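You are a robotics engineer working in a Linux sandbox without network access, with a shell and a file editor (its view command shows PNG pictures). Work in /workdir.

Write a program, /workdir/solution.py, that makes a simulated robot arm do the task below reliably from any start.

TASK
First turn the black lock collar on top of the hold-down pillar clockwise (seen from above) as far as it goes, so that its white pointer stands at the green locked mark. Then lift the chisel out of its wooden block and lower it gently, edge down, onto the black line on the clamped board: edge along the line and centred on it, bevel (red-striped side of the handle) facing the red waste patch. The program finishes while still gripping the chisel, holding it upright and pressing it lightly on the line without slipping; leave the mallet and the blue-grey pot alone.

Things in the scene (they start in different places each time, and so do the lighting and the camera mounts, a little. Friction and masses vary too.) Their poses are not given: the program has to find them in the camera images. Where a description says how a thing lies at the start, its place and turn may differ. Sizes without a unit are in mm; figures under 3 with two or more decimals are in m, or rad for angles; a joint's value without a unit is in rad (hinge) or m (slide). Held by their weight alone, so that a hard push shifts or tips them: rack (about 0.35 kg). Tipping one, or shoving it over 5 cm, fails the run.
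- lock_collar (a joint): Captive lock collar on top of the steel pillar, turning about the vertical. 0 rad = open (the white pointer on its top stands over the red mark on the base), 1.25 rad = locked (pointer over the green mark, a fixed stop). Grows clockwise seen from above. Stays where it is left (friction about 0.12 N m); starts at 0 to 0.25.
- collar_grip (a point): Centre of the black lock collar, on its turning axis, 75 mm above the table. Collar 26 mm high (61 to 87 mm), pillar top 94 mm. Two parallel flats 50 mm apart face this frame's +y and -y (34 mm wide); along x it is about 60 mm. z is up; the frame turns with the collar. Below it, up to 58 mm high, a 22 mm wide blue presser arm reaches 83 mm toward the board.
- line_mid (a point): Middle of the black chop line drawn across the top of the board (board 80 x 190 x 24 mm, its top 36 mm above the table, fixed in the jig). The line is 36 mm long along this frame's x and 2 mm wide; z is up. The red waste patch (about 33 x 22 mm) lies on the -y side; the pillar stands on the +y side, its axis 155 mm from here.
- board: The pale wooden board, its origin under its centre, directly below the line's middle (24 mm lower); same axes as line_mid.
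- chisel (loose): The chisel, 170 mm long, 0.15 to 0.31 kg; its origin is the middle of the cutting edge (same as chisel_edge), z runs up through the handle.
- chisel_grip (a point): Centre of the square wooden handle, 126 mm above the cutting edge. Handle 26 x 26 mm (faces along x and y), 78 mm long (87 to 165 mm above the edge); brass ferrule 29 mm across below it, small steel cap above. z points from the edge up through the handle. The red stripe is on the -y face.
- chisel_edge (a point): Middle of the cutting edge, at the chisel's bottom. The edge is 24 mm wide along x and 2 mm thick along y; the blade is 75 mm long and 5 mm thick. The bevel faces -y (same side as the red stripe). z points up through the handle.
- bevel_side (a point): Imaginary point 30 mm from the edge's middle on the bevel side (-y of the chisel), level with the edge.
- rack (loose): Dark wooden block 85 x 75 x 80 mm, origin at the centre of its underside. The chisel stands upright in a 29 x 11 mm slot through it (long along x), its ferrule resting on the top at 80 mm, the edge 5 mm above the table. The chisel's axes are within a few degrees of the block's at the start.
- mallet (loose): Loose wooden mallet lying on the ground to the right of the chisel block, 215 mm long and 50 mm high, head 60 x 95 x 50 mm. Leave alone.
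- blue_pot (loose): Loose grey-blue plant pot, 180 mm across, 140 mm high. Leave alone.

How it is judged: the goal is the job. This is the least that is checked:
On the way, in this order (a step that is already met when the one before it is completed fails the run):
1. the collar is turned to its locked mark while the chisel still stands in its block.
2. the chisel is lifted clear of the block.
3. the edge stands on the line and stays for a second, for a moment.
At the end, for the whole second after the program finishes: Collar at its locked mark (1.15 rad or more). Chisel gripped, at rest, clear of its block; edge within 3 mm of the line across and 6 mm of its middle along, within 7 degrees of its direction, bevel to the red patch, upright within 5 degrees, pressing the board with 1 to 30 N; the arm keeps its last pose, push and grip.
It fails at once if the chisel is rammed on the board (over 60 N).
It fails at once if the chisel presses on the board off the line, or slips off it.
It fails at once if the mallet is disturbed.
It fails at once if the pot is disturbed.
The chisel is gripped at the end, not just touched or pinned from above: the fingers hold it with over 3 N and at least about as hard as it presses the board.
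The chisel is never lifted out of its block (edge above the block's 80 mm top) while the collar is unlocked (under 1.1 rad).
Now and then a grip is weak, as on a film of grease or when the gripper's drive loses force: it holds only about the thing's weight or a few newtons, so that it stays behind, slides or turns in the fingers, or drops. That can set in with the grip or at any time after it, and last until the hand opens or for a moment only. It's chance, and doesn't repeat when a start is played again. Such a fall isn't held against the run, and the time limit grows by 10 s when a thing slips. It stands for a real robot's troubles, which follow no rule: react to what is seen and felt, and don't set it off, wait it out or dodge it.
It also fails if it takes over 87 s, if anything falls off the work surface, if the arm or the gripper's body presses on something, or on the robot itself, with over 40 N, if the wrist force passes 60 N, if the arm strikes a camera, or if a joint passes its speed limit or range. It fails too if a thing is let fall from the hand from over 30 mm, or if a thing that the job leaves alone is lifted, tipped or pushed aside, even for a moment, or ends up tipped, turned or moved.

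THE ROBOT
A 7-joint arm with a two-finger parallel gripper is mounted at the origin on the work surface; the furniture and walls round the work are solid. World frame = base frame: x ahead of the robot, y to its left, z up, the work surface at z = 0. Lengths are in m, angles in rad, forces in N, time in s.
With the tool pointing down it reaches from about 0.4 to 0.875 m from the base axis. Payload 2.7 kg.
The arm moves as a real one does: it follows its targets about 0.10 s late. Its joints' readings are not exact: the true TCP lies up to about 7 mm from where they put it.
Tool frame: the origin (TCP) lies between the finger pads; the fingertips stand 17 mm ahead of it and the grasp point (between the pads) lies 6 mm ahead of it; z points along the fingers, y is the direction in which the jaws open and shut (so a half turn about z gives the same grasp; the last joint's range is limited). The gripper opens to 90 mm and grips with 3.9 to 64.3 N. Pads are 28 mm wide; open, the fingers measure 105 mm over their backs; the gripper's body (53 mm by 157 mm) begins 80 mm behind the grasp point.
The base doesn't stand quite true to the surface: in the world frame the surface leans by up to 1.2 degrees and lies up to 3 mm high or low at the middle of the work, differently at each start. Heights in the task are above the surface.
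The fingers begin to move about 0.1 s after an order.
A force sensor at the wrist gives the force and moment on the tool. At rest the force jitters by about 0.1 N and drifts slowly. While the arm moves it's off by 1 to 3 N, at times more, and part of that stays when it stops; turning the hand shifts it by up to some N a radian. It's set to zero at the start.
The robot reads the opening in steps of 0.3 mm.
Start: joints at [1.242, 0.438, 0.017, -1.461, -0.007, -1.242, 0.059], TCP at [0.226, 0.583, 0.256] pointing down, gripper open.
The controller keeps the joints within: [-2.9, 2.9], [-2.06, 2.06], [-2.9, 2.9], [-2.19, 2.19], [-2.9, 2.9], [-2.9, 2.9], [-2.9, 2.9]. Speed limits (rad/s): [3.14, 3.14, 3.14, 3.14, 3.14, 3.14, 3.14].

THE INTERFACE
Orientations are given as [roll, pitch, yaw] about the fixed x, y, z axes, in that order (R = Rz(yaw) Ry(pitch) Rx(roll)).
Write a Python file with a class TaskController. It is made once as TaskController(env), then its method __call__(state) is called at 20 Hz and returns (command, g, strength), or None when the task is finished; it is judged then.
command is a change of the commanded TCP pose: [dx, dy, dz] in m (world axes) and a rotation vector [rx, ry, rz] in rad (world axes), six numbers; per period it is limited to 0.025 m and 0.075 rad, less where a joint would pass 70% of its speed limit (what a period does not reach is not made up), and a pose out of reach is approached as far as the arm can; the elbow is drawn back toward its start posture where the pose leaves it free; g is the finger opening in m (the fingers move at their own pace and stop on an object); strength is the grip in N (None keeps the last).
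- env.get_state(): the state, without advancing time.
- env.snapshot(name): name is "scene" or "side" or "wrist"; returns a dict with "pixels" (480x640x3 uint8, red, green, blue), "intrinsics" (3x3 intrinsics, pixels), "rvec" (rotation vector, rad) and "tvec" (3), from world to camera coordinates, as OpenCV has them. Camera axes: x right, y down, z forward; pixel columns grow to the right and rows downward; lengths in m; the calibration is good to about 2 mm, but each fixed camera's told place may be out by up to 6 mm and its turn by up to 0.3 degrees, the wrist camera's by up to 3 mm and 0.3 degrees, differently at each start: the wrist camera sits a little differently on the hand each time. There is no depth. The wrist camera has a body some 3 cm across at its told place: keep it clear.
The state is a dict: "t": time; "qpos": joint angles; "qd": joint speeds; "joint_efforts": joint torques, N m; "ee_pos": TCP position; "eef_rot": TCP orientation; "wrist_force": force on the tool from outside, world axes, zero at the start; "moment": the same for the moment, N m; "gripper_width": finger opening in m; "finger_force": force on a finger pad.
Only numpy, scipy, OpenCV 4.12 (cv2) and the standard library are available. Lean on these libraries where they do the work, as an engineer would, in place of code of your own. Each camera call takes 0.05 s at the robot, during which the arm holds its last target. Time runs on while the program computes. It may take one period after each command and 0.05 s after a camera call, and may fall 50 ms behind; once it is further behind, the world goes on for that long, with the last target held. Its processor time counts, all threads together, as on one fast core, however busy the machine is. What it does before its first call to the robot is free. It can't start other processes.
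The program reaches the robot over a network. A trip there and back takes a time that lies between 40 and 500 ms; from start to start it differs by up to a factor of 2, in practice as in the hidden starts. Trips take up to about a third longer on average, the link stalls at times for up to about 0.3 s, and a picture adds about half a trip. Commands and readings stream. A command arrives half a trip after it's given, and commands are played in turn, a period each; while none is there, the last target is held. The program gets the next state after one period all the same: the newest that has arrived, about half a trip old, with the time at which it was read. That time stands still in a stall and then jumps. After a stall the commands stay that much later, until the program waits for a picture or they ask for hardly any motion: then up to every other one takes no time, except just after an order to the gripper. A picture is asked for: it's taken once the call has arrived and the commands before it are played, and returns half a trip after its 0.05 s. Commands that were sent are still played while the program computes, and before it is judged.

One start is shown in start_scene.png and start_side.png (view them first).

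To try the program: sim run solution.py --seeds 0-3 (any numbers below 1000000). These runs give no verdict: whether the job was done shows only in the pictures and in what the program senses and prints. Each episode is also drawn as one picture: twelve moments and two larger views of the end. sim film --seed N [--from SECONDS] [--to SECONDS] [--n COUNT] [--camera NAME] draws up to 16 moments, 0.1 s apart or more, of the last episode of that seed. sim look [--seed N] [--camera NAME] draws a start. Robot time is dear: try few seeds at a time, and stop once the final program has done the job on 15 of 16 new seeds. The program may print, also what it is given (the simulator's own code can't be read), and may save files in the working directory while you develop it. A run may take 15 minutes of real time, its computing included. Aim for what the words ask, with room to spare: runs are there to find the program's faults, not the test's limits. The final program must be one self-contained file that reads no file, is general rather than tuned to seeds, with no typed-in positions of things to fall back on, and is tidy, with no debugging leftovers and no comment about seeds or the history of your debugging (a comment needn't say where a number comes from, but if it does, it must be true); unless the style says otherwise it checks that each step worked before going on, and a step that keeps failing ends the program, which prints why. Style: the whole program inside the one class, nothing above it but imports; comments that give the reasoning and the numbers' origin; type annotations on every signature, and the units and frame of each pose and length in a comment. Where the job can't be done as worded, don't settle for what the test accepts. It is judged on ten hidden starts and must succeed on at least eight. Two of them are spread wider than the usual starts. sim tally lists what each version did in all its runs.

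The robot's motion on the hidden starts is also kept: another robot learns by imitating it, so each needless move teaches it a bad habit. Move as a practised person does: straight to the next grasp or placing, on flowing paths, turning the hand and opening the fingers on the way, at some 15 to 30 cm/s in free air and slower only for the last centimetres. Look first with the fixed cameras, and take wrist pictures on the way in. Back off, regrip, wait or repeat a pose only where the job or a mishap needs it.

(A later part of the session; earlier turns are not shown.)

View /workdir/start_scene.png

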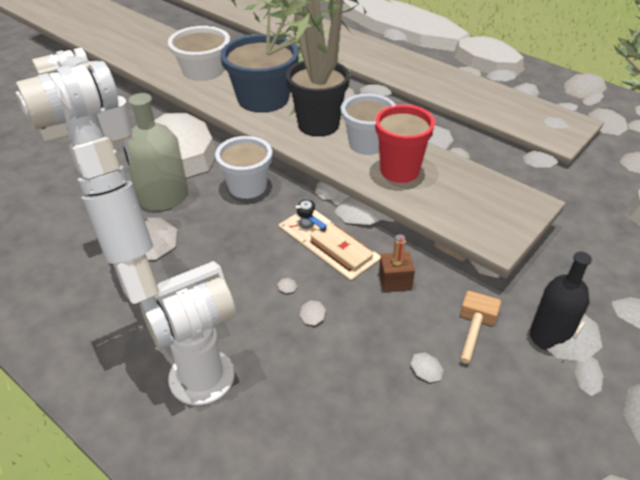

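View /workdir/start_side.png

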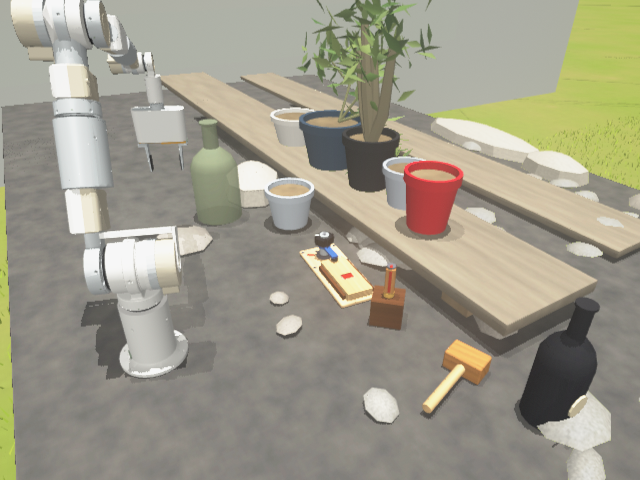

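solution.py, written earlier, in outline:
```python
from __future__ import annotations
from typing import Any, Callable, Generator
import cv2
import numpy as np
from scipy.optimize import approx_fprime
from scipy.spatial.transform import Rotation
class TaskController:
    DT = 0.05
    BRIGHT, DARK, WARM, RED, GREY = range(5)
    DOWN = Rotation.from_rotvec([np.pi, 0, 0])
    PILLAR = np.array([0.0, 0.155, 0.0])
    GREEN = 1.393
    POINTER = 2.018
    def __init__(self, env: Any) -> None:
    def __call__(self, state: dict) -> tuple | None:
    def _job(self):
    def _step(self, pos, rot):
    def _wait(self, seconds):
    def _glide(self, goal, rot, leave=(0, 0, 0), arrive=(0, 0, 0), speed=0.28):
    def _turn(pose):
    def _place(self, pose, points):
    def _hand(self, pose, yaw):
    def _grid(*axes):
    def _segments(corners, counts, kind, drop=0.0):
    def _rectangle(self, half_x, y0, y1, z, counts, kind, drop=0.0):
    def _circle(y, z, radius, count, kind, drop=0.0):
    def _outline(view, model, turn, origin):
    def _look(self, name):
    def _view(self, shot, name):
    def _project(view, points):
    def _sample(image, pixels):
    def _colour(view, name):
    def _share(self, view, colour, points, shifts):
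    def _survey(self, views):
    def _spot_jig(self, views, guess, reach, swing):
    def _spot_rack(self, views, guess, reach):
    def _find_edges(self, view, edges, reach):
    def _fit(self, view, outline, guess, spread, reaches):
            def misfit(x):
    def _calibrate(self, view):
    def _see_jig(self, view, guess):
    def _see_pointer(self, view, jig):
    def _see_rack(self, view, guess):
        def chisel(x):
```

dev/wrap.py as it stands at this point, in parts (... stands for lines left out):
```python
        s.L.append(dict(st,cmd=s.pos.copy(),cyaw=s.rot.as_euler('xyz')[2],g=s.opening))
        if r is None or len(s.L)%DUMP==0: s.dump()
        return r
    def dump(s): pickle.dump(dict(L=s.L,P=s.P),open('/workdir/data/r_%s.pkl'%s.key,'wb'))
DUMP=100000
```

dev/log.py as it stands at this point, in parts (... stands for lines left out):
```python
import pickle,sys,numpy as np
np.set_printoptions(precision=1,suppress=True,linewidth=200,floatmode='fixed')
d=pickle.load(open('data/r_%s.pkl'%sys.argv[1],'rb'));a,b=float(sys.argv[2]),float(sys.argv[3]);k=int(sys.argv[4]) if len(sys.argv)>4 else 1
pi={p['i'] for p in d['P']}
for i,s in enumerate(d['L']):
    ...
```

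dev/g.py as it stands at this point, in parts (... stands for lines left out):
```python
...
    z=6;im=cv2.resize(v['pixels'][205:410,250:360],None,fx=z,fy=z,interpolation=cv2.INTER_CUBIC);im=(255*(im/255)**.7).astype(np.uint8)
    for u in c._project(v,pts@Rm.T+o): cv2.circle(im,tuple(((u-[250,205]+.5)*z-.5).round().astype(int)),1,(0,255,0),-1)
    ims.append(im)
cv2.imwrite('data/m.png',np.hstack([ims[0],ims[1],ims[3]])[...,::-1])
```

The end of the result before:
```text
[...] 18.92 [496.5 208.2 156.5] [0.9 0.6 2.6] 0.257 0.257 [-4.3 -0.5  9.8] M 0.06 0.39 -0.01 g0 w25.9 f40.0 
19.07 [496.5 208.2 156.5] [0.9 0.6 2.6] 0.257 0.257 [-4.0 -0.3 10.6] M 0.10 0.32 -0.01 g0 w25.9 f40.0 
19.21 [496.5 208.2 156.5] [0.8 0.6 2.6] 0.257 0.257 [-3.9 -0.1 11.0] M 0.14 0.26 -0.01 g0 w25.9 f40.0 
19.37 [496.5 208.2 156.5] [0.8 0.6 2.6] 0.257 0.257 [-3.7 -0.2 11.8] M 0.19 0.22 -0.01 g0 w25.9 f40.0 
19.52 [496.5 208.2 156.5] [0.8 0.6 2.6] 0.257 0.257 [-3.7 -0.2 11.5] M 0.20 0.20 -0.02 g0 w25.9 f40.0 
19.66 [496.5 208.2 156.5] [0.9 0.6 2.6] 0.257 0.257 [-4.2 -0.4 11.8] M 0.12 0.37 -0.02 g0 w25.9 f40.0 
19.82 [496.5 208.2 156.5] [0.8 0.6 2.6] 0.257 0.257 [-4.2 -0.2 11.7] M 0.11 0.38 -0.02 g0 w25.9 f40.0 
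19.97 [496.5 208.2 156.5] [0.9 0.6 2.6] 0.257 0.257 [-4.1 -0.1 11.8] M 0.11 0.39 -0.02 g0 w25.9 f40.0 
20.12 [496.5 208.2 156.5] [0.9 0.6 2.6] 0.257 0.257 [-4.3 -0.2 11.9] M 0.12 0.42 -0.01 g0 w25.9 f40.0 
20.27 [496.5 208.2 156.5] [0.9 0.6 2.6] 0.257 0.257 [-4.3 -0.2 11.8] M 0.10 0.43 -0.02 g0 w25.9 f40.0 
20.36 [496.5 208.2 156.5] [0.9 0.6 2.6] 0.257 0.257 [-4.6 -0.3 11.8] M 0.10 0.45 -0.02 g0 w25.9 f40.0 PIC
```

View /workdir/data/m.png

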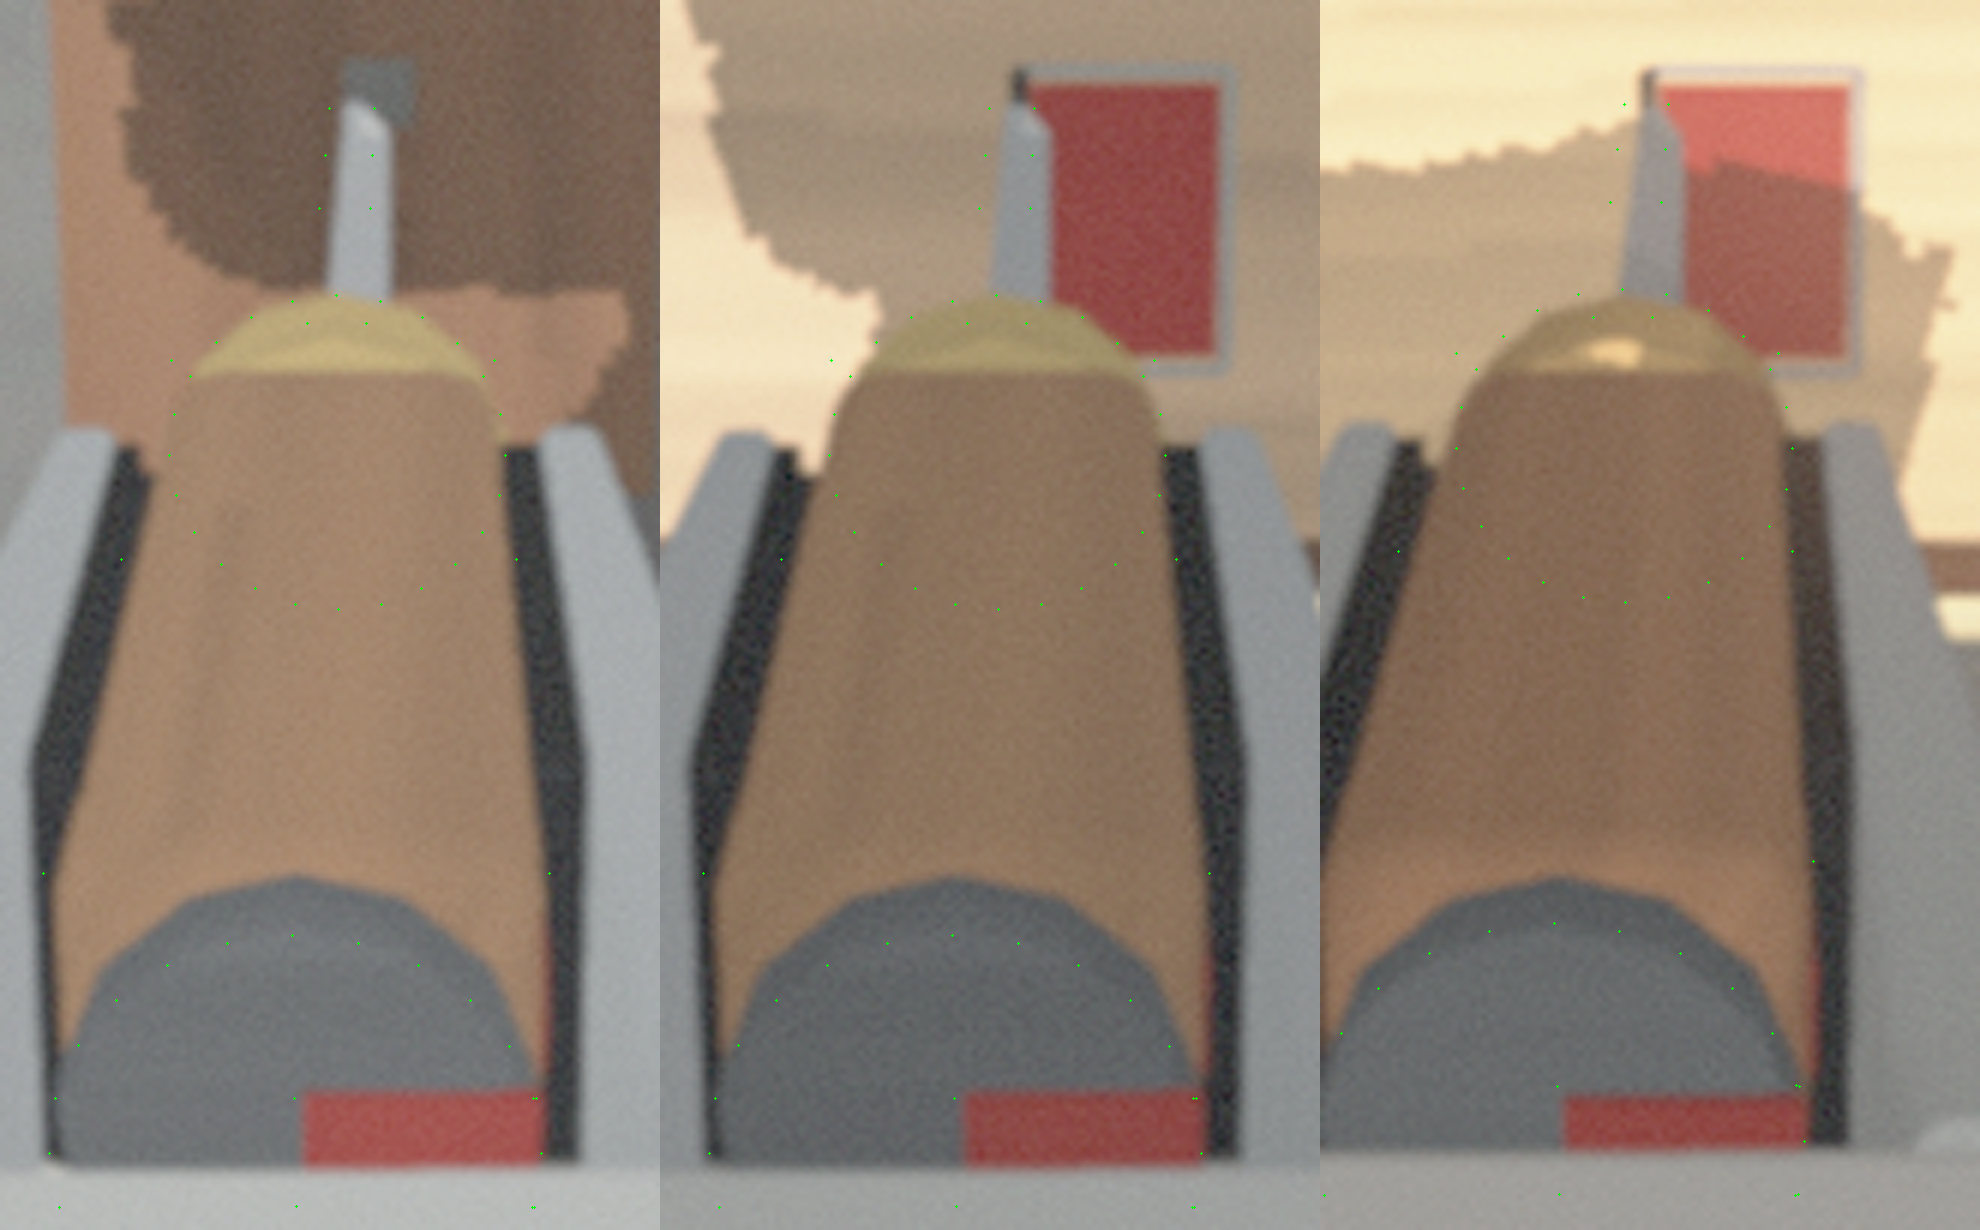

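```bash
cd /workdir; cp solution.py dev/v1.py; cat > solution.py <<'E'
from __future__ import annotations

from typing import Any, Callable, Generator, Sequence

import cv2
import numpy as np
from scipy.interpolate import BPoly
from scipy.optimize import approx_fprime
from scipy.spatial.transform import Rotation


class TaskController:
    """Locks the collar, draws the chisel from its block and presses it on the chop line.

    Units are m, rad, N and s. "World" is the base frame as the joint readings give it. Those
    readings are out by several mm, but the wrist camera's told pose shares their error, so
    whatever the hand must meet is measured with that camera from just above it.

    A "pose" is [x, y, z, yaw, lean about x, lean about y], in the world unless said otherwise:
      jig     origin on the table under the line's middle, axes of line_mid
      rack    origin at the centre of the block's underside
      chisel  origin at the middle of the cutting edge
      held    the chisel's pose in the hand frame (the tool frame turned so that z is up)
    An "outline" has a row for each sample point, running anticlockwise round a shape:
    [x, y, z, tangent (3), how the inside differs from the outside, height of the wall below].
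    Sizes are the task's, or were measured in wrist pictures where the task gives none.

    The job is a generator that yields one TCP increment for each control period.
    """

    Steps = Generator[np.ndarray, None, Any]

    DT = 0.05  # s, control period
    UP = np.array([0.0, 0.0, 1.0])
    FLIP = Rotation.from_rotvec([np.pi, 0, 0])  # between the tool frame and the hand frame
    BRIGHT, DARK, WARM, RED, GREY, PALE = range(6)  # how a shape differs from its surroundings

    PILLAR = np.array([0.0, 0.155, 0.0])  # m, jig frame: foot of the collar's axis
    BOARD_TOP = 0.036  # m above the table
    GREEN = 1.393  # rad, jig frame: bearing of the green mark from the pillar (measured)
    POINTER = 2.04  # rad from the collar's x axis to its pointer (measured)
    GRIP_HEIGHT = 0.120  # m, TCP above the edge: the pads then cover the middle of the handle
    PRESS = 8.0  # N: well inside 1 to 30 N even with the sensor's 3 N of error
    TRIES = 4

    def __init__(self, env: Any) -> None:
        self.env = env
        self.state: dict = {}
        self.pos, self.rot = np.zeros(3), self.FLIP  # commanded TCP pose, world
        self.opening, self.strength = 0.09, 25.0  # m, N
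        self.mount = np.zeros(3)  # m, camera frame: error of the wrist camera's told place
        self.eye, self.eye_axes = np.zeros(3), np.eye(3)  # wrist camera in the hand frame
        self.jig, self.rack, self.held = np.zeros((3, 6))  # poses, all found in pictures
        self.plan = self._job()

    def __call__(self, state: dict) -> tuple[np.ndarray, float, float] | None:
        self.state = state
        try:
            command = next(self.plan)
        except StopIteration:
            return None
        except RuntimeError as reason:
            print(f"Stopped: {reason}.")
            return None
        return command, self.opening, self.strength

    # ------------------------------------------------------------------ the job

    def _job(self) -> Steps:
        self.pos = np.array(self.state["ee_pos"])
        self.rot = Rotation.from_euler("xyz", self.state["eef_rot"])
        self._survey([self._look("scene"), self._look("side")])
        self._calibrate()
        yield from self._lock_collar()
        for _ in range(self.TRIES + 1):
            if (yield from self._draw_chisel()) and (yield from self._set_on_line()):
                return
        raise RuntimeError("the chisel keeps slipping out of the fingers")

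    def _lock_collar(self) -> Steps:
        """Grip the collar's flats, turn it until the stop is felt, and check the pointer."""
        self.opening = 0.070  # clears the collar's 60 mm length at any turn
        # At this height the fingertips pass 28 mm above the pot's rim. The flats start about
        # 0.5 rad from the jig's axes, so the hand arrives nearly in line with them.
        goal = self._place(self.jig, self.PILLAR + 0.185 * self.UP)
        yield from self._glide(goal, self._tool(self.jig, 0.5), [goal + 0.04 * self.UP])
        pointer = self._see_pointer(self._find_jig(search=True))
        # The fingertips stop at 67 mm: 20 mm down the flats and 9 mm above the presser arm.
        grip = self._place(self.jig, self.PILLAR + 0.084 * self.UP)
        via = [grip + 0.06 * self.UP] * 2
        for _ in range(self.TRIES):
            yield from self._glide(grip, self._tool(self.jig, pointer - self.POINTER), via, speed=0.2)
            via = []
            if (yield from self._close(0.050, 25.0)):
                yield from self._turn_to_stop()
            self.opening = 0.070
            yield self._step(self.pos, self.rot)
            pointer = self._see_pointer(self._find_jig())  # taken while the fingers open
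            yield from self._open(0.070, 0.060)
            if pointer < self.GREEN + 0.05:
                return
            print("The collar is short of its mark: gripping it again.")
        raise RuntimeError("the collar does not reach its locked mark")

    def _turn_to_stop(self) -> Steps:
        force, moment = self.state["wrist_force"].copy(), self.state["moment"][2]

        def blocked() -> bool:
            # Friction takes 0.12 N m; the stop gives several times that within 0.01 rad.
            return (self.state["moment"][2] - moment > 0.45
                    or np.linalg.norm(self.state["wrist_force"] - force) > 35)

        locked = self.GREEN - self.POINTER  # rad, jig frame: the collar's yaw at its stop
        if (yield from self._glide(self.pos, self._tool(self.jig, locked + 0.02), until=blocked)):
            return
        for past in np.arange(-0.02, 0.12, 0.1 * self.DT):  # rad, at 0.1 rad/s
            if blocked():
                return
            yield self._step(self.pos, self._tool(self.jig, locked - past))

    def _draw_chisel(self) -> Steps:
        """Grip the chisel in its block and lift it clear. False if it slipped on the way up."""
        # Rise straight off whatever is between the fingers, then arc over to 53 mm above the cap.
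        goal = self._place(self.rack, 0.245 * self.UP)
        rise = np.r_[self.pos[:2], max(self.pos[2], goal[2] - 0.03)]
        yield from self._glide(goal, self._tool(self.rack), [rise, rise])
        chisel = self._find_chisel_in_rack()
        self.opening = 0.050
        self.held = np.array([0, 0, -self.GRIP_HEIGHT, 0, 0, 0])
        grip, rot = self._hand_for(chisel, 0.0)
        yield from self._glide(grip, rot, [grip + 0.09 * self.UP] * 2, speed=0.2)
        for _ in range(self.TRIES):
            if (yield from self._close(0.026, 40.0)):
                break
            print("The grip on the handle is weak: gripping again.")
            yield from self._open(0.050, 0.040)
        else:
            raise RuntimeError("the fingers do not get hold of the handle")
        # 75 mm draws the blade from the slot, and 25 mm more clears the block.
        yield from self._glide(*self._hand_for(chisel, 0.100), speed=0.16, until=self._lost)
        if not self._lost() and self._see_held(self._look("wrist")):
            if abs(self.held[2] + self.GRIP_HEIGHT) < 0.004 and abs(self.held[5]) < 0.04 and self._firm():
                return True
            # A grip that has begun to slip may not last the way: renew it while the slot is below.
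            print("The chisel is slipping: putting it back to grip it again.")
            yield from self._put_back(chisel)
        else:
            print("The chisel stayed behind: gripping it again.")
        yield from self._open(0.070, 0.045)
        return False

    def _put_back(self, chisel: np.ndarray) -> Steps:
        """Lower the held chisel into the slot, back to the pose it was drawn from."""
        force = self.state["wrist_force"][2]
        pos, rot = self._hand_for(chisel, 0.001)
        yield from self._glide(pos, rot, [np.r_[pos[:2], self.pos[2]]] * 3, speed=0.08,
                               until=lambda: self._lost() or self.state["wrist_force"][2] - force > 8)

    def _set_on_line(self) -> Steps:
        """Carry the chisel over and press it on the line. False if it was dropped."""
        # The edge stops 55 mm above the board, about as far as the handle can slide and still
        # be held, so a slide on the way is seen before it can ram the board.
        goal, rot = self._hand_for(self.jig, self.BOARD_TOP + 0.055)
        yield from self._glide(goal, rot, [self.pos + 0.02 * self.UP, goal + 0.03 * self.UP], until=self._lost)
        for _ in range(self.TRIES):
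            if self._lost() or not self._see_held(self._find_jig()):
                print("The chisel was dropped.")
                yield from self._open(0.070, 0.045)
                return False
            unloaded = yield from self._lower()
            if (yield from self._press(unloaded)):
                return True
            print("The edge is not well on the line: lifting it to set it again.")
            yield from self._glide(self.pos + 0.015 * self.UP, self.rot, until=self._lost)
        raise RuntimeError("the edge does not come to stand on the line")

    def _lower(self) -> Steps:
        """Lower the edge until it touches the line. Returns the wrist's z force (N) before that."""
        free = [self.state["wrist_force"][2]]

        def touching(limit: float) -> bool:
            free.append(self.state["wrist_force"][2])
            return self._lost() or free[-1] - np.median(free) > limit

        # The height of contact is known to about 1.5 mm, so only the last 3 mm are crept.
        pos, rot = self._hand_for(self.jig, self.BOARD_TOP + 0.003)
        above = np.r_[pos[:2], self.pos[2]]
        if not (yield from self._glide(pos, rot, [above, above], speed=0.1, until=lambda: touching(5.0))):
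            for _ in range(40):  # 14 mm at 7 mm/s: the arm trails 3 mm behind at this pace
                if touching(3.0):
                    break
                yield self._step(self.pos - 0.007 * self.DT * self.UP, rot)
        return float(np.median(free))

    def _press(self, unloaded: float) -> Steps:
        """Settle the push, renewing a weak grip on the spot. True if the job is then seen done."""
        for _ in range(self.TRIES):
            pressing = yield from self._settle_push(unloaded)
            view = self._find_jig()
            if self._lost() or not self._see_held(view):
                return False
            across, along, turn, lean, height = self._edge_errors(view)
            print("errors", np.array([across, along, turn, lean, height]), self.state["wrist_force"][2] - unloaded)
            # Two thirds of the task's 3 mm, 6 mm, 7 degrees and 5 degrees.
            if abs(across) > 0.002 or abs(along) > 0.004 or abs(turn) > 0.08 or lean > 0.058 or height > 0.006:
                return False
            yield self._step(self.pos, self.rot)
            if pressing and self._firm() and 4 < self.state["wrist_force"][2] - unloaded < 18:
                return True
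            # The board carries the chisel, and pads 4 mm off each face keep it from toppling.
            print("The handle slides in the fingers: gripping it again where it stands.")
            yield from self._open(0.034, 0.032)
            yield from self._close(0.026, 40.0)
        raise RuntimeError("the grip stays too weak to press the chisel on the line")

    def _settle_push(self, unloaded: float) -> Steps:
        """Trim the height until the push stays near PRESS. False if the grip gives way first."""
        start, steady = self.pos[2], 0
        for _ in range(80):
            error = self.state["wrist_force"][2] - unloaded - self.PRESS
            steady = steady + 1 if -2.5 < error < 5 else 0
            if steady >= 8:
                return True
            if not self._firm() or start - self.pos[2] > 0.005:
                break
            # 0.6 mm/s for each N stays stable with the loop's quarter second of delay.
            yield self._step(self.pos + np.clip(0.0006 * error, -0.004, 0.01) * self.DT * self.UP, self.rot)
        return False

    # ------------------------------------------------------------------ motion and grip

    def _step(self, pos: np.ndarray, rot: Rotation) -> np.ndarray:
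        """The command that takes the TCP target to pos (m) and rot, both in the world."""
        command = np.r_[pos - self.pos, (rot * self.rot.inv()).as_rotvec()]
        self.pos, self.rot = np.array(pos), rot
        return command

    def _glide(self, goal: np.ndarray, rot: Rotation, via: Sequence[np.ndarray] = (), speed: float = 0.28,
               until: Callable[[], bool] = bool) -> Steps:
        """Follow a Bezier curve (control points via; m, world) to goal at up to speed (m/s).

        The hand turns to rot on the way. Returns True if until() cut the move short.
        """
        path = BPoly(np.array([self.pos, *via, goal])[:, None], [0, 1])(np.linspace(0, 1, 200))
        arc = np.r_[0, np.cumsum(np.linalg.norm(np.diff(path, axis=0), axis=1) + 1e-9)]
        start, turn = self.rot, (rot * self.rot.inv()).as_rotvec()
        cruise = max(arc[-1] / speed, np.linalg.norm(turn) / 1.2)  # s; 1.2 rad/s is within the 1.5 allowed
        ramp = np.clip(cruise, 0.2, 0.45)  # s to reach or lose the speed
        times = np.arange(self.DT / 2, max(cruise, ramp) + ramp + self.DT / 2, self.DT)
        pace = np.sin(np.pi / 2 * np.minimum(np.minimum(times, times[::-1]) / ramp, 1)) ** 2
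        for share in np.cumsum(pace) / pace.sum():
            if until():
                return True
            pos = np.array([np.interp(share * arc[-1], arc, axis) for axis in path.T])
            yield self._step(pos, Rotation.from_rotvec(share * turn) * start)
        return False

    def _close(self, width: float, strength: float) -> Steps:
        """Close on something width (m) thick with strength (N). True once it is firmly held."""
        self.opening, self.strength = 0.0, strength
        for _ in range(35):
            yield self._step(self.pos, self.rot)
            if self._firm() and abs(self.state["gripper_width"] - width) < 0.004:
                return True
        return False

    def _open(self, opening: float, enough: float) -> Steps:
        """Order an opening (m) and wait until the fingers are at least enough (m) apart."""
        self.opening = opening
        for _ in range(60):
            if self.state["gripper_width"] >= enough:
                return
            yield self._step(self.pos, self.rot)
        raise RuntimeError("the fingers do not open")

    def _firm(self) -> bool:
        return self.state["finger_force"] > 0.6 * self.strength

    def _lost(self) -> bool:
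        """The fingers have closed past the 26 mm handle."""
        return self.state["gripper_width"] < 0.021

    # ------------------------------------------------------------------ frames

    @staticmethod
    def _turn(pose: np.ndarray) -> Rotation:
        return Rotation.from_rotvec([pose[4], pose[5], 0]) * Rotation.from_rotvec([0, 0, pose[3]])

    def _place(self, pose: np.ndarray, points: np.ndarray) -> np.ndarray:
        """Points (m) given in the pose's frame, in the frame the pose is given in."""
        return self._turn(pose).apply(points) + pose[:3]

    def _tool(self, pose: np.ndarray, yaw: float = 0.0) -> Rotation:
        """The tool pointing down the pose's z axis, its x axis at yaw (rad) in the pose's frame."""
        return self._turn(pose) * Rotation.from_rotvec(yaw * self.UP) * self.FLIP

    def _hand_for(self, pose: np.ndarray, height: float) -> tuple[np.ndarray, Rotation]:
        """The TCP pose (m, world) that puts the held chisel height (m) above a pose, on its axes."""
        hand = self._turn(pose) * self._turn(self.held).inv()
        return self._place(pose, height * self.UP) - hand.apply(self.held[:3]), hand * self.FLIP

    def _edge_errors(self, view: dict) -> tuple[float, float, float, float, float]:
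        """The held edge in the jig frame: across, along (m), turn, lean (rad), above the board (m)."""
        to_jig = self._turn(self.jig).inv()
        edge = to_jig.apply(view["tcp"] + view["hand"].apply(self.held[:3]) - self.jig[:3])
        axes = (to_jig * view["hand"] * self._turn(self.held)).as_matrix()
        return (edge[1], edge[0], np.arctan2(axes[1, 0], axes[0, 0]), np.hypot(*axes[:2, 2]),
                edge[2] - self.BOARD_TOP)

    # ------------------------------------------------------------------ pictures

    def _look(self, name: str) -> dict:
        """Take a picture. Its camera centre, and for the wrist the hand's pose, are in the world."""
        shot = self.env.snapshot(name)
        axes = Rotation.from_rotvec(np.ravel(shot["rvec"])).as_matrix()
        centre = -axes.T @ (np.ravel(shot["tvec"]) + (self.mount if name == "wrist" else 0))
        hand = Rotation.from_matrix(axes.T @ self.eye_axes)
        return {"pixels": shot["pixels"], "rgb": shot["pixels"].astype(np.float32), "axes": axes, "centre": centre,
                "lens": shot["intrinsics"] @ axes, "hand": hand, "tcp": centre - hand.apply(self.eye)}

    @staticmethod
    def _project(view: dict, points: np.ndarray) -> np.ndarray:
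        rays = (points - view["centre"]) @ view["lens"].T
        return rays[..., :2] / rays[..., 2:]

    @staticmethod
    def _sample(image: np.ndarray, pixels: np.ndarray) -> np.ndarray:
        return cv2.remap(image, pixels.astype(np.float32), None, cv2.INTER_LINEAR)

    @staticmethod
    def _grid(*axes: Sequence[float]) -> np.ndarray:
        return np.stack(np.meshgrid(*axes, indexing="ij"), -1).reshape(-1, len(axes)).astype(float)

    # ------------------------------------------------------------------ rough search by colour

    @staticmethod
    def _colour(view: dict, name: str) -> np.ndarray:
        """How "blue", "red" or like brown "wood" each pixel is, 0 to 1, in sun, shade or haze."""
        if name not in view:
            r, g, b = cv2.split(view["rgb"])
            if name == "blue":
                view[name] = np.clip((b - r - 25) / 35, 0, 1)
            elif name == "red":
                view[name] = np.clip((r - g - 25) / 35, 0, 1) * (g - b < 0.28 * (r - g))
            else:
                hsv = cv2.cvtColor(view["pixels"], cv2.COLOR_RGB2HSV)
                view[name] = cv2.inRange(hsv, (5, 75, 0), (18, 255, 255)).astype(np.float32) / 255
        return view[name]

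    def _share(self, view: dict, colour: str, points: np.ndarray, shifts: np.ndarray) -> np.ndarray:
        """For each shift of the points (m, world), the share of them that shows the colour."""
        return self._sample(self._colour(view, colour), self._project(view, shifts[:, None] + points)).mean(axis=1)

    def _survey(self, views: list[dict]) -> None:
        """Find the jig and the block, to about 15 mm, anywhere in reach in the fixed pictures."""
        floor = self._grid(np.arange(0.25, 0.9, 0.008), np.arange(-0.7, 0.7, 0.008), [0])
        arm = self._grid([-0.006, 0.006], [-0.006, 0.006], [0.054])
        blue = floor[np.argmax(sum(self._share(v, "blue", arm, floor) for v in views))]
        self.jig, jig_match = self._spot_jig(views, np.r_[blue - [0, 0.1, 0], 0, 0, 0], 0.02, np.pi)
        # Wood both in the block and up the handle tells it from the low mallet.
        wood = np.vstack([self._grid([0], [0], [0.11, 0.13, 0.15]),
                          self._grid([-0.025, 0.025], [-0.025, 0.025], [0.04])])
        block = floor[np.argmax(sum(self._share(v, "wood", wood, floor) for v in views))]
        self.rack, rack_match = self._spot_rack(views, np.r_[block, 0, 0, 0], 0.02)
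        print("survey", self.jig, jig_match, self.rack, rack_match)
        if jig_match < 0.25 or rack_match < 0.4:
            raise RuntimeError("the fixed cameras do not show the jig and the chisel's block")

    def _spot_jig(self, views: list[dict], guess: np.ndarray, reach: float, swing: float) -> tuple[np.ndarray, float]:
        """The pose within reach (m) and swing (rad) of guess that best fits blue arm and red patch."""
        span = np.arange(-reach, reach + 1e-6, 0.004)
        shifts = self._grid(span, span, [0])
        arm = self._grid([-0.008, 0.008], [0.076, 0.095, 0.115], [0.056])  # m, jig frame
        patch = self._grid([-0.013, 0.013], [-0.02, -0.005], [self.BOARD_TOP])
        best, best_score = guess, -np.inf
        for change in np.arange(-swing, swing, 0.05):
            pose = guess + [0, 0, 0, change, 0, 0]
            pose[:3] += self._place(guess, arm.mean(axis=0)) - self._place(pose, arm.mean(axis=0))
            score = np.mean([self._share(v, colour, self._place(pose, points), shifts)
                             for v in views for colour, points in (("blue", arm), ("red", patch))], axis=0)
            if score.max() > best_score:
                best, best_score = pose + np.r_[shifts[score.argmax()], 0, 0, 0], score.max()
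        return best, best_score

    def _spot_rack(self, views: list[dict], guess: np.ndarray, reach: float) -> tuple[np.ndarray, float]:
        """The pose within reach (m) of guess, at any turn, that best fits the block's silhouette.

        The red stripe and the red mark on the cap tell the bevel side. Each camera is given its
        own shift, as their told places disagree by more than the mark is wide.
        """
        span = np.arange(-reach, reach + 1e-6, 0.004)
        shifts = self._grid(span, span, [0])
        inside = self._rectangle(0.0385, -0.0335, 0.0335, 0.08, [4] * 4, self.WARM, 0.078)  # m, rack frame
        outside = self._rectangle(0.0465, -0.0415, 0.0415, 0.08, [4] * 4, self.WARM, 0.08)
        mark, stripe = self._grid([0], [-0.004, -0.01], [0.175]), self._grid([0], [-0.013], [0.11, 0.14])
        best, best_score = guess, -np.inf
        for yaw in np.arange(-np.pi, np.pi, np.pi / 24):
            pose = np.r_[guess[:3], yaw, guess[4:]]
            turn, origin = self._turn(pose), pose[:3]
            scores = []
            for v in views:
                score = (self._share(v, "wood", self._outline(v, inside, turn, origin)[:, :3], shifts)
                         - self._share(v, "wood", self._outline(v, outside, turn, origin)[:, :3], shifts)
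                         + 0.3 * self._share(v, "red", turn.apply(mark) + origin, shifts))
                if turn.apply([0, -1, 0]) @ (v["centre"] - origin) > 0.2:  # the stripe faces the camera
                    score += 0.2 * self._share(v, "red", turn.apply(stripe) + origin, shifts)
                scores.append(score)
            score = np.max(scores, axis=1).mean()
            if score > best_score:
                best, best_score = pose + np.r_[shifts[np.argmax(scores, axis=1)].mean(axis=0), 0, 0, 0], score
        return best, best_score

    # ------------------------------------------------------------------ fine fit of outlines

    @staticmethod
    def _segments(corners: Sequence, counts: Sequence[int], kind: int, wall: float = 0.0) -> np.ndarray:
        """An outline through corners (m), with counts[i] points on side i."""
        rows = []
        for a, b, n in zip(np.array(corners[:-1]), np.array(corners[1:]), counts):
            share = (np.arange(n)[:, None] + 1) / (n + 1)
            rows.append(np.c_[a + share * (b - a), np.tile([*(b - a) / np.linalg.norm(b - a), kind, wall], (n, 1))])
        return np.vstack(rows)

    def _rectangle(self, half_x: float, y0: float, y1: float, z: float, counts: Sequence[int], kind: int,
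                   wall: float = 0.0) -> np.ndarray:
        """A level rectangle's outline (m); counts are for its +x, +y, -x and -y sides."""
        corners = [(half_x, y0, z), (half_x, y1, z), (-half_x, y1, z), (-half_x, y0, z), (half_x, y0, z)]
        return self._segments(corners, counts, kind, wall)

    @staticmethod
    def _arc(y: float, z: float, radius: float, count: int, kind: int, wall: float = 0.0,
             half: float = np.pi) -> np.ndarray:
        """A level circle's outline round (0, y, z) (m), up to half (rad) either side of +x."""
        angles = np.linspace(-half, half, 2 * count + 1)[1::2]
        c, s, one = np.cos(angles), np.sin(angles), np.ones(count)
        return np.c_[radius * c, y + radius * s, z * one, -s, c, 0 * one, kind * one, wall * one]

    @staticmethod
    def _outline(view: dict, model: np.ndarray, turn: Rotation, origin: np.ndarray) -> np.ndarray:
        """A model's silhouette in the world (m): the foot of each wall that faces the camera."""
        axes = turn.as_matrix()
        points, along = model[:, :3] @ axes.T + origin, model[:, 3:6] @ axes.T
        facing = np.sum(np.cross(along, axes[:, 2]) * (view["centre"] - points), axis=1) > 0
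        return np.c_[points - np.outer(facing * model[:, 7], axes[:, 2]), along, model[:, 6]]

    def _find_edges(self, view: dict, edges: np.ndarray, reach: int) -> tuple[np.ndarray, np.ndarray, np.ndarray]:
        """Look up to reach pixels across an outline (world) for its edges: places, normals, found.

        An edge is the steepest change that also has the expected step in colour. Colours are
        taken as shares of the brightness, which keeps out the edges of hard shadows.
        """
        pixels = self._project(view, edges[:, :3])
        along = self._project(view, edges[:, :3] + 1e-3 * edges[:, 3:6]) - pixels
        along /= np.linalg.norm(along, axis=1, keepdims=True)
        normal = np.c_[-along[:, 1], along[:, 0]]
        offsets = np.arange(-reach - 2, reach + 2.1, 0.5)
        rays = pixels[:, None] + offsets[:, None] * normal[:, None]
        rgb = sum(self._sample(view["rgb"], rays + k * along[:, None]) for k in (-1, 0, 1)) / 3
        total = rgb.sum(axis=2) + 30
        light = np.log(total) / 0.3  # each scaled so that a clear step is about 1
        warm = (rgb[..., 0] - rgb[..., 2]) / total / 0.05
        red = (rgb[..., 0] - rgb[..., 1]) / total / 0.06
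        rows = np.arange(len(edges))
        feature = np.stack([light, -light, warm, red, -warm, -red])[edges[:, 6].astype(int), rows]
        contrast = feature[:, :-8] - feature[:, 8:]
        slope = np.linalg.norm(rgb[:, 5:-3] - rgb[:, 3:-5], axis=2)
        offsets = offsets[4:-4]
        peak = np.pad((slope[:, 1:-1] >= slope[:, :-2]) & (slope[:, 1:-1] > slope[:, 2:]), ((0, 0), (1, 1)))
        score = np.sqrt(slope) * np.minimum(contrast, 1.5) * np.exp(-0.5 * (offsets / reach) ** 2)
        score *= peak & (contrast > 0.6) & (slope > 5)
        i = np.clip(score.argmax(axis=1), 1, len(offsets) - 2)
        found = (score[rows, i] > 0) & np.all((pixels > 4) & (pixels < [635, 475]), axis=1)
        a, b, c = slope[rows, i - 1], slope[rows, i], slope[rows, i + 1]
        offset = offsets[i] + found * 0.25 * (a - c) / np.minimum(a - 2 * b + c, -1e-6)  # parabola's vertex
        return pixels + offset[:, None] * normal, normal, found

    def _fit(self, view: dict, outline: Callable[[np.ndarray], np.ndarray], guess: np.ndarray,
             spread: Sequence[float], reaches: Sequence[int]) -> tuple[np.ndarray, np.ndarray]:
        """Fit outline(parameters) to the picture; spread is how far each guess may be out.

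        Returns the parameters, and which points then lie within a pixel of an edge. Each round
        is one reweighted Gauss-Newton step, so that a whole fit takes less than a period.
        """
        x = np.zeros(len(guess))  # in units of the spread
        for reach in reaches:
            hits, normal, found = self._find_edges(view, outline(guess + x * spread), reach)

            def misfit(trial: np.ndarray) -> np.ndarray:
                return np.sum((self._project(view, outline(guess + trial * spread)[:, :3]) - hits) * normal, axis=1)

            error, slopes = misfit(x), approx_fprime(x, misfit, 1e-4)
            left = error
            for scale in np.geomspace(reach, 0.6, 10):  # pixels; Cauchy weights shed false edges
                weighted = slopes.T * found / (1 + (left / scale) ** 2)
                change = -np.linalg.solve(weighted @ slopes + 0.5 * np.eye(len(x)), weighted @ error + 0.5 * x)
                left = error + slopes @ change
            x = x + change
        return guess + x * spread, found & (np.abs(left) < 1)

    # ------------------------------------------------------------------ wrist camera measurements

    def _calibrate(self) -> None:
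        """Correct the wrist camera's told place by where it sees the two black finger pads."""
        view = self._look("wrist")
        inner = self.state["gripper_width"] / 2
        outer, half, tip, root = inner + 0.003, 0.0125, 0.0151, -0.0323  # m, tool frame (measured)
        corners = np.array([(-half, inner, root + 0.012), (-half, inner, tip), (half, inner, tip),
                            (half, outer, tip), (half, outer, root), (-0.7 * half, outer, root)])
        pads = np.vstack([self._segments(side, [12, 12, 2, 12, 12], self.DARK)
                          for side in (corners[::-1], corners * [1, -1, 1])])
        shift, good = self._fit(view, lambda d: self._outline(view, pads, self.rot, self.pos + d),
                                np.zeros(3), [0.003] * 3, (12, 8, 3))
        print("pads", shift, good.mean())
        if good.mean() < 0.5:
            raise RuntimeError("the wrist camera does not show the finger pads")
        hand = self.rot * self.FLIP
        self.mount = view["axes"] @ shift
        self.eye, self.eye_axes = hand.inv().apply(view["centre"] - shift - self.pos), view["axes"] @ hand.as_matrix()

    def _find_jig(self, search: bool = False) -> dict:
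        """Take a wrist picture, refine the jig's pose in it, and return the picture."""
        model = np.vstack([  # m, jig frame (measured)
            self._rectangle(0.0648, -0.1047, 0.2148, 0.009, [24, 10, 24, 10], self.WARM),  # base plate
            self._arc(0.155, 0.0922, 0.0156, 24, self.BRIGHT, 0.005),  # washer on the pillar
            self._arc(0.155, 0.094, 0.0058, 12, self.DARK),  # its screw
            self._rectangle(0.0162, -0.0225, -0.0015, self.BOARD_TOP, [5, 0, 5, 8], self.RED),  # waste patch
            self._segments([(0.018, 0.0011, self.BOARD_TOP), (-0.018, 0.0011, self.BOARD_TOP)], [12], self.DARK)])
        for attempt in range(self.TRIES):
            view = self._look("wrist")
            guess = self._spot_jig([view], self.jig, 0.032, 0.15)[0] if search or attempt else self.jig
            pose, good = self._fit(view, lambda p: self._outline(view, model, self._turn(p), p[:3]), guess,
                                   [0.01, 0.01, 0.007, 0.05, 0.012, 0.012], (14, 8, 4, 3) if search or attempt else (6, 3))
            print("jig", pose, good.mean())
            if good.mean() > 0.45:  # the hand hides up to a third of the outline
                self.jig = pose
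                self.rack[4:] = pose[4:]  # they stand on the same leaning table
                return view
        raise RuntimeError("the wrist camera does not show the jig")

    def _see_pointer(self, view: dict) -> float:
        """The white pointer's bearing (rad, jig frame) from the pillar, on the collar's black top."""
        angles = np.arange(self.GREEN - 0.4, self.GREEN + 1.65, 0.008)
        ring = np.c_[np.cos(angles), np.sin(angles), 0 * angles]
        points = np.array([self._place(self.jig, self.PILLAR + 0.088 * self.UP + radius * ring)
                           for radius in (0.0195, 0.021, 0.0225)])
        light = self._sample(view["rgb"], self._project(view, points)).sum(axis=2).min(axis=0)
        # Clipping at twice the collar's brightness evens out a shadow lying across the pointer.
        black = np.median(light)
        white = light > min((light.max() + black) / 2, 2 * black + 60)
        print("pointer", np.median(angles[white]), white.sum(), black, light.max())
        if light.max() < black + 80:
            raise RuntimeError("the collar's pointer is not to be seen")
        return float(np.median(angles[white]))

    def _find_chisel_in_rack(self) -> np.ndarray:
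        """Take a wrist picture, refine the block's pose in it, and return the chisel's pose."""
        block = self._rectangle(0.0425, -0.0375, 0.0375, 0.08, [12] * 4, self.WARM, 0.08)  # m, rack frame
        cap = np.vstack([self._arc(0, 0.17, 0.0125, 24, self.GREY, 0.004),  # m, chisel frame (measured)
                         self._rectangle(0.0032, -0.0125, -0.0003, 0.17, [5, 3, 5, 3], self.RED)])

        def chisel(x: np.ndarray) -> np.ndarray:
            """From the rack's pose and the chisel's play in the slot: x, y (m), yaw (rad)."""
            return np.r_[self._place(x[:6], np.array([x[6], x[7], 0.005])), x[3] + x[8], x[4:6]]

        def outline(x: np.ndarray) -> np.ndarray:
            pose = chisel(x)
            return np.vstack([self._outline(view, block, self._turn(x), x[:3]),
                              self._outline(view, cap, self._turn(pose), pose[:3])])

        normal = self._turn(self.jig).apply(self.UP)
        self.rack[2] -= (self.rack[:3] - self.jig[:3]) @ normal  # onto the table as the jig shows it
        for attempt in range(self.TRIES):
            view = self._look("wrist")
            guess = self._spot_rack([view], self.rack, 0.02 + 0.012 * attempt)[0]
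            x, good = self._fit(view, outline, np.r_[guess, 0, 0, 0],
                                [0.01, 0.01, 0.004, 0.1, 0.003, 0.003, 0.002, 0.002, 0.05], (10, 6, 4, 3))
            print("rack", self.rack, x, good[:48].mean(), good[48:].mean())
            if good[:len(block)].mean() > 0.4 and good[len(block):].mean() > 0.4:
                self.rack = x[:6]
                return chisel(x)
        raise RuntimeError("the chisel is not standing in its block")

    def _see_held(self, view: dict) -> bool:
        """Measure how the chisel sits in the hand. False if it is not seen there.

        The pads fix it across the jaws; it can slide along them and swing about their axis.
        """
        model = np.vstack([  # m, chisel frame: the side that faces the camera (measured)
            self._arc(0, 0.165, 0.0125, 16, self.GREY, half=1.1),  # foot of the cap
            self._rectangle(0.0032, -0.0125, -0.0003, 0.17, [6, 0, 0, 0], self.RED),  # its mark
            self._rectangle(0.0125, -0.009, 0.009, 0.086, [8, 0, 0, 0], self.RED),  # handle against ferrule
            self._segments([(0.012, 0.001, 0.002), (0.012, 0.001, 0.06)], [8], self.GREY),  # blade's back
            self._segments([(0.012, -0.004, 0.06), (0.012, -0.004, 0.012)], [8], self.GREY)])

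        def outline(held: np.ndarray) -> np.ndarray:
            return self._outline(view, model, view["hand"] * self._turn(held), view["tcp"] + view["hand"].apply(held[:3]))

        def fit(guess: np.ndarray) -> tuple[np.ndarray, np.ndarray]:
            return self._fit(view, outline, guess, [0.004, 0.0005, 0.006, 0.002, 0.004, 0.03], (8, 4, 3))

        held, good = fit(self.held)
        if good.mean() < 0.75:  # it has moved: start from slides (m) and swings (rad) about the TCP
            starts = [np.array([-depth * np.sin(swing), 0, -depth * np.cos(swing), 0, 0, swing])
                      for depth, swing in self._grid(np.arange(0.1, 0.185, 0.008), [-0.16, -0.08, 0, 0.08, 0.16])]
            starts.sort(key=lambda start: -self._find_edges(view, outline(start), 7)[2].sum())
            held, good = max([(held, good), *map(fit, starts[:6])], key=lambda result: result[1].sum())
        print("held", held, good.mean(), good.astype(int))
        if good.mean() < 0.5:
            return False
        self.held = held
        return True
E
cat > dev/wrap.py <<'E'

import pickle, sys, time
_Base = TaskController
class _Env:
    def __init__(s, env, c): s.env=env; s.c=c
    def snapshot(s, name):
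        shot=s.env.snapshot(name); c=s.c
        if c.key is None: c.key='%06d'%int(abs(shot['tvec'][0])*1e6); print('key',c.key)
        c.P.append(dict(shot,name=name,i=len(c.L),st=c.state,mount=c.mount,cmd=c.pos.copy(),rot=c.rot.as_rotvec(),jig=c.jig.copy(),rack=c.rack.copy(),held=c.held.copy())); return shot
class TaskController(_Base):
    def __init__(s, env):
        super().__init__(_Env(env,s)); s.L=[]; s.P=[]; s.key=None
        np.set_printoptions(precision=4,suppress=True,linewidth=200)
    def hook(s, r): return r
    def __call__(s, st):
        try: r=super().__call__(st)
        except Exception:
            s.dump(); raise
        s.L.append(dict(st,cmd=s.pos.copy(),cyaw=s.rot.as_euler('xyz')[2],g=s.opening))
        if r is None: s.dump(); return None
        return s.hook(r)
    def dump(s): pickle.dump(dict(L=s.L,P=s.P),open('/workdir/data/r_%s.pkl'%s.key,'wb'))
E
cat > dev/replay.py <<'E'
import pickle,glob,sys,time,numpy as np,cv2
sys.path.insert(0,'.')
from solution import TaskController as T
from scipy.spatial.transform import Rotation as R
np.set_printoptions(precision=4,suppress=True,linewidth=200)
class Env:
    def snapshot(s,n): return s.shot
class D(T):
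    def _fit(s,view,outline,*a):
        x,good=super()._fit(view,outline,*a)
        s.last=(s._project(view,outline(x)[:,:3]),good,view['pixels']);return x,good
    def draw(s,roi=(0,0,640,480),z=2):
        uv,good,im=s.last;im=cv2.resize(im,None,fx=z,fy=z,interpolation=cv2.INTER_CUBIC)
        for u,g in zip(uv,good): cv2.circle(im,tuple(((u+.5)*z-.5).round().astype(int)),2,(0,255,0) if g else (255,0,255),-1)
        return im[roi[1]*z:roi[3]*z,roi[0]*z:roi[2]*z,::-1]
def load(key):
    d=pickle.load(open('data/r_%s.pkl'%key,'rb'));c=D(Env());p=d['P'][2];c.state=p['st'];c.pos=p['st']['ee_pos'];c.rot=R.from_euler('xyz',p['st']['eef_rot'])
    c.env.shot=p;c._calibrate();return c,d
def view(c,p):
    c.env.shot=p
    for k in ('jig','rack','held'):
        if k in p: setattr(c,k,p[k].copy())
    return c._look(p['name'])
E
cat > dev/h.py <<'E'
import sys;sys.path.insert(0,'dev')
from replay import *
ims=[]
for key in ('301196','312208'):
    c,d=load(key)
    for k in (6,7,-1):
        c.held=np.array([0,0,-.12,0,0,0]);t=time.time();c._see_held(view(c,d['P'][k]));print(time.time()-t);ims.append(c.draw((250,205,360,410),3))
cv2.imwrite('data/m.png',np.hstack(ims))
E
python3 dev/h.py; python3 dev/log.py 312208 5.5 7.5 2
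```

View /workdir/data/m.png

```text
pads [-0.0005 -0.0032  0.001 ] 0.95
held [-0.0022 -0.0001 -0.1226 -0.     -0.0013  0.005 ] 1.0 [1 1 1 1 1 1 1 1 1 1 1 1 1 1 1 1 1 1 1 1 1 1 1 1 1 1 1 1 1 1 1 1 1 1 1 1 1 1 1 1 1 1 1 1 1 1]
0.014487504959106445
held [-0.0023 -0.0002 -0.1232 -0.0001 -0.0018  0.003 ] 0.9782608695652174 [1 1 1 1 1 1 1 1 1 1 1 1 1 1 1 1 1 1 1 1 1 1 1 1 1 1 1 1 1 1 1 1 1 1 1 1 1 1 1 1 1 0 1 1 1 1]
0.01440572738647461
held [-0.0022 -0.0002 -0.1229 -0.0001 -0.002   0.0037] 1.0 [1 1 1 1 1 1 1 1 1 1 1 1 1 1 1 1 1 1 1 1 1 1 1 1 1 1 1 1 1 1 1 1 1 1 1 1 1 1 1 1 1 1 1 1 1 1]
0.018088817596435547
pads [-0.003  -0.0017  0.0006] 0.96
held [-0.0001 -0.0003 -0.1208 -0.0001 -0.0032 -0.006 ] 0.7391304347826086 [1 1 1 1 1 1 1 1 1 1 1 1 1 1 1 1 1 1 1 1 1 1 0 0 0 0 0 0 0 0 1 1 1 1 1 1 1 1 0 1 0 0 0 1 1 1]
0.1163942813873291
held [-0.0011 -0.0005 -0.1207 -0.0002 -0.0039 -0.0003] 0.7608695652173914 [1 1 1 1 1 1 1 1 1 1 1 1 1 1 1 1 1 1 1 1 1 1 0 0 0 0 0 0 0 0 1 1 1 1 1 1 1 1 0 0 0 1 1 1 1 1]
0.015008926391601562
held [-0.0012 -0.0004 -0.1208 -0.0002 -0.0033  0.0003] 0.7608695652173914 [1 1 1 1 1 1 1 1 1 1 1 1 1 1 1 1 1 1 1 1 1 1 0 0 0 0 0 0 0 0 1 1 1 1 1 1 1 1 0 0 0 1 1 1 1 1]
0.013730287551879883
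5.53 [454.8 359.0  89.5] [ 0.2  0.1 -0.1] -0.255 0.029 [-0.5 -0.6  2.9] M -0.07 -0.56 0.13 g0 w50.3 f39.6 
5.63 [454.8 359.0  89.5] [ 0.2  0.1 -0.1] -0.303 -0.084 [-0.9  0.5  2.8] M -0.02 -0.53 0.13 g0 w50.3 f39.6 
5.72 [454.8 359.0  89.5] [ 0.2  0.1 -0.1] -0.317 -0.179 [-2.1  0.3  2.7] M 0.02 -0.48 0.11 g0 w50.3 f39.6 
5.83 [454.8 359.0  89.5] [ 0.2  0.2 -0.1] -0.325 -0.255 [-2.5  0.4  3.3] M 0.06 -0.44 0.10 g0 w50.3 f39.6 
5.93 [454.8 359.0  89.5] [ 0.2  0.2 -0.1] -0.340 -0.299 [-2.5  0.6  3.1] M 0.07 -0.44 0.09 g0 w50.3 f39.6 
6.03 [454.8 359.0  89.5] [ 0.2  0.2 -0.0] -0.355 -0.316 [-0.5  1.0 -0.9] M 0.26 -0.94 0.08 g0 w50.3 f39.6 
6.13 [454.8 359.0  89.5] [ 0.2  0.1 -0.0] -0.370 -0.333 [-0.4  3.3 -4.2] M 0.64 -0.90 0.08 g0 w50.3 f39.6 
6.23 [454.8 359.0  89.5] [ 0.2  0.2 -0.1] -0.385 -0.347 [-1.5  2.5  2.7] M 0.55 -0.83 0.08 g0 w50.3 f39.6 
6.33 [454.8 359.0  89.5] [ 0.3  0.2 -0.1] -0.400 -0.360 [-3.3  1.2  9.0] M 0.45 -0.59 0.07 g0 w50.3 f39.6 
6.43 [454.8 359.0  89.5] [ 0.3  0.2 -0.2] -0.415 -0.375 [-5.3  0.7 18.1] M 0.36 -0.12 0.07 g0 w50.3 f39.6 
6.53 [454.8 359.0  89.5] [ 0.3  0.2 -0.2] -0.430 -0.390 [-6.5 -0.9 14.3] M 0.14 0.00 0.08 g0 w50.3 f39.6 
6.62 [454.8 359.0  89.5] [ 0.3  0.3 -0.2] -0.445 -0.401 [-7.5 -1.8 13.2] M -0.02 0.19 0.41 g0 w50.3 f39.8 
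6.68 [454.8 359.0  89.5] [ 0.4  0.3 -0.1] -0.445 -0.407 [-8.3 -3.1 12.5] M -0.21 0.29 1.01 g72 w50.3 f40.1 PIC
6.95 [454.8 359.0  89.5] [ 0.4  0.3 -0.2] -0.445 -0.427 [-9.9 -6.3 10.8] M -0.88 0.62 2.64 g72 w50.6 f41.4 
7.06 [454.8 359.0  89.5] [ 0.5  0.3 -0.2] -0.445 -0.429 [-9.5 -6.0 11.5] M -0.81 0.56 2.61 g72 w50.6 f41.4 
7.16 [454.8 359.0  89.5] [ 0.5  0.1 -0.5] -0.445 -0.443 [-6.1  1.4 -0.0] M -0.01 0.08 -0.06 g72 w53.1 f0.0 
7.26 [454.8 359.0  90.5] [-1.2  0.7 -2.6] -0.443 -0.445 [-5.4  0.7 -0.3] M -0.02 0.03 -0.04 g72 w63.5 f0.0 
7.35 [454.8 358.5  97.5] [-1.1  1.3 -9.2] -0.435 -0.445 [-5.5  0.7  0.1] M -0.01 0.01 -0.04 g72 w70.7 f0.0 
7.46 [454.5 354.3 112.9] [ -0.3   5.1 -23.5] -0.416 -0.445 [-5.0  0.8  0.4] M -0.01 0.00 -0.04 g72 w71.8 f0.0
```

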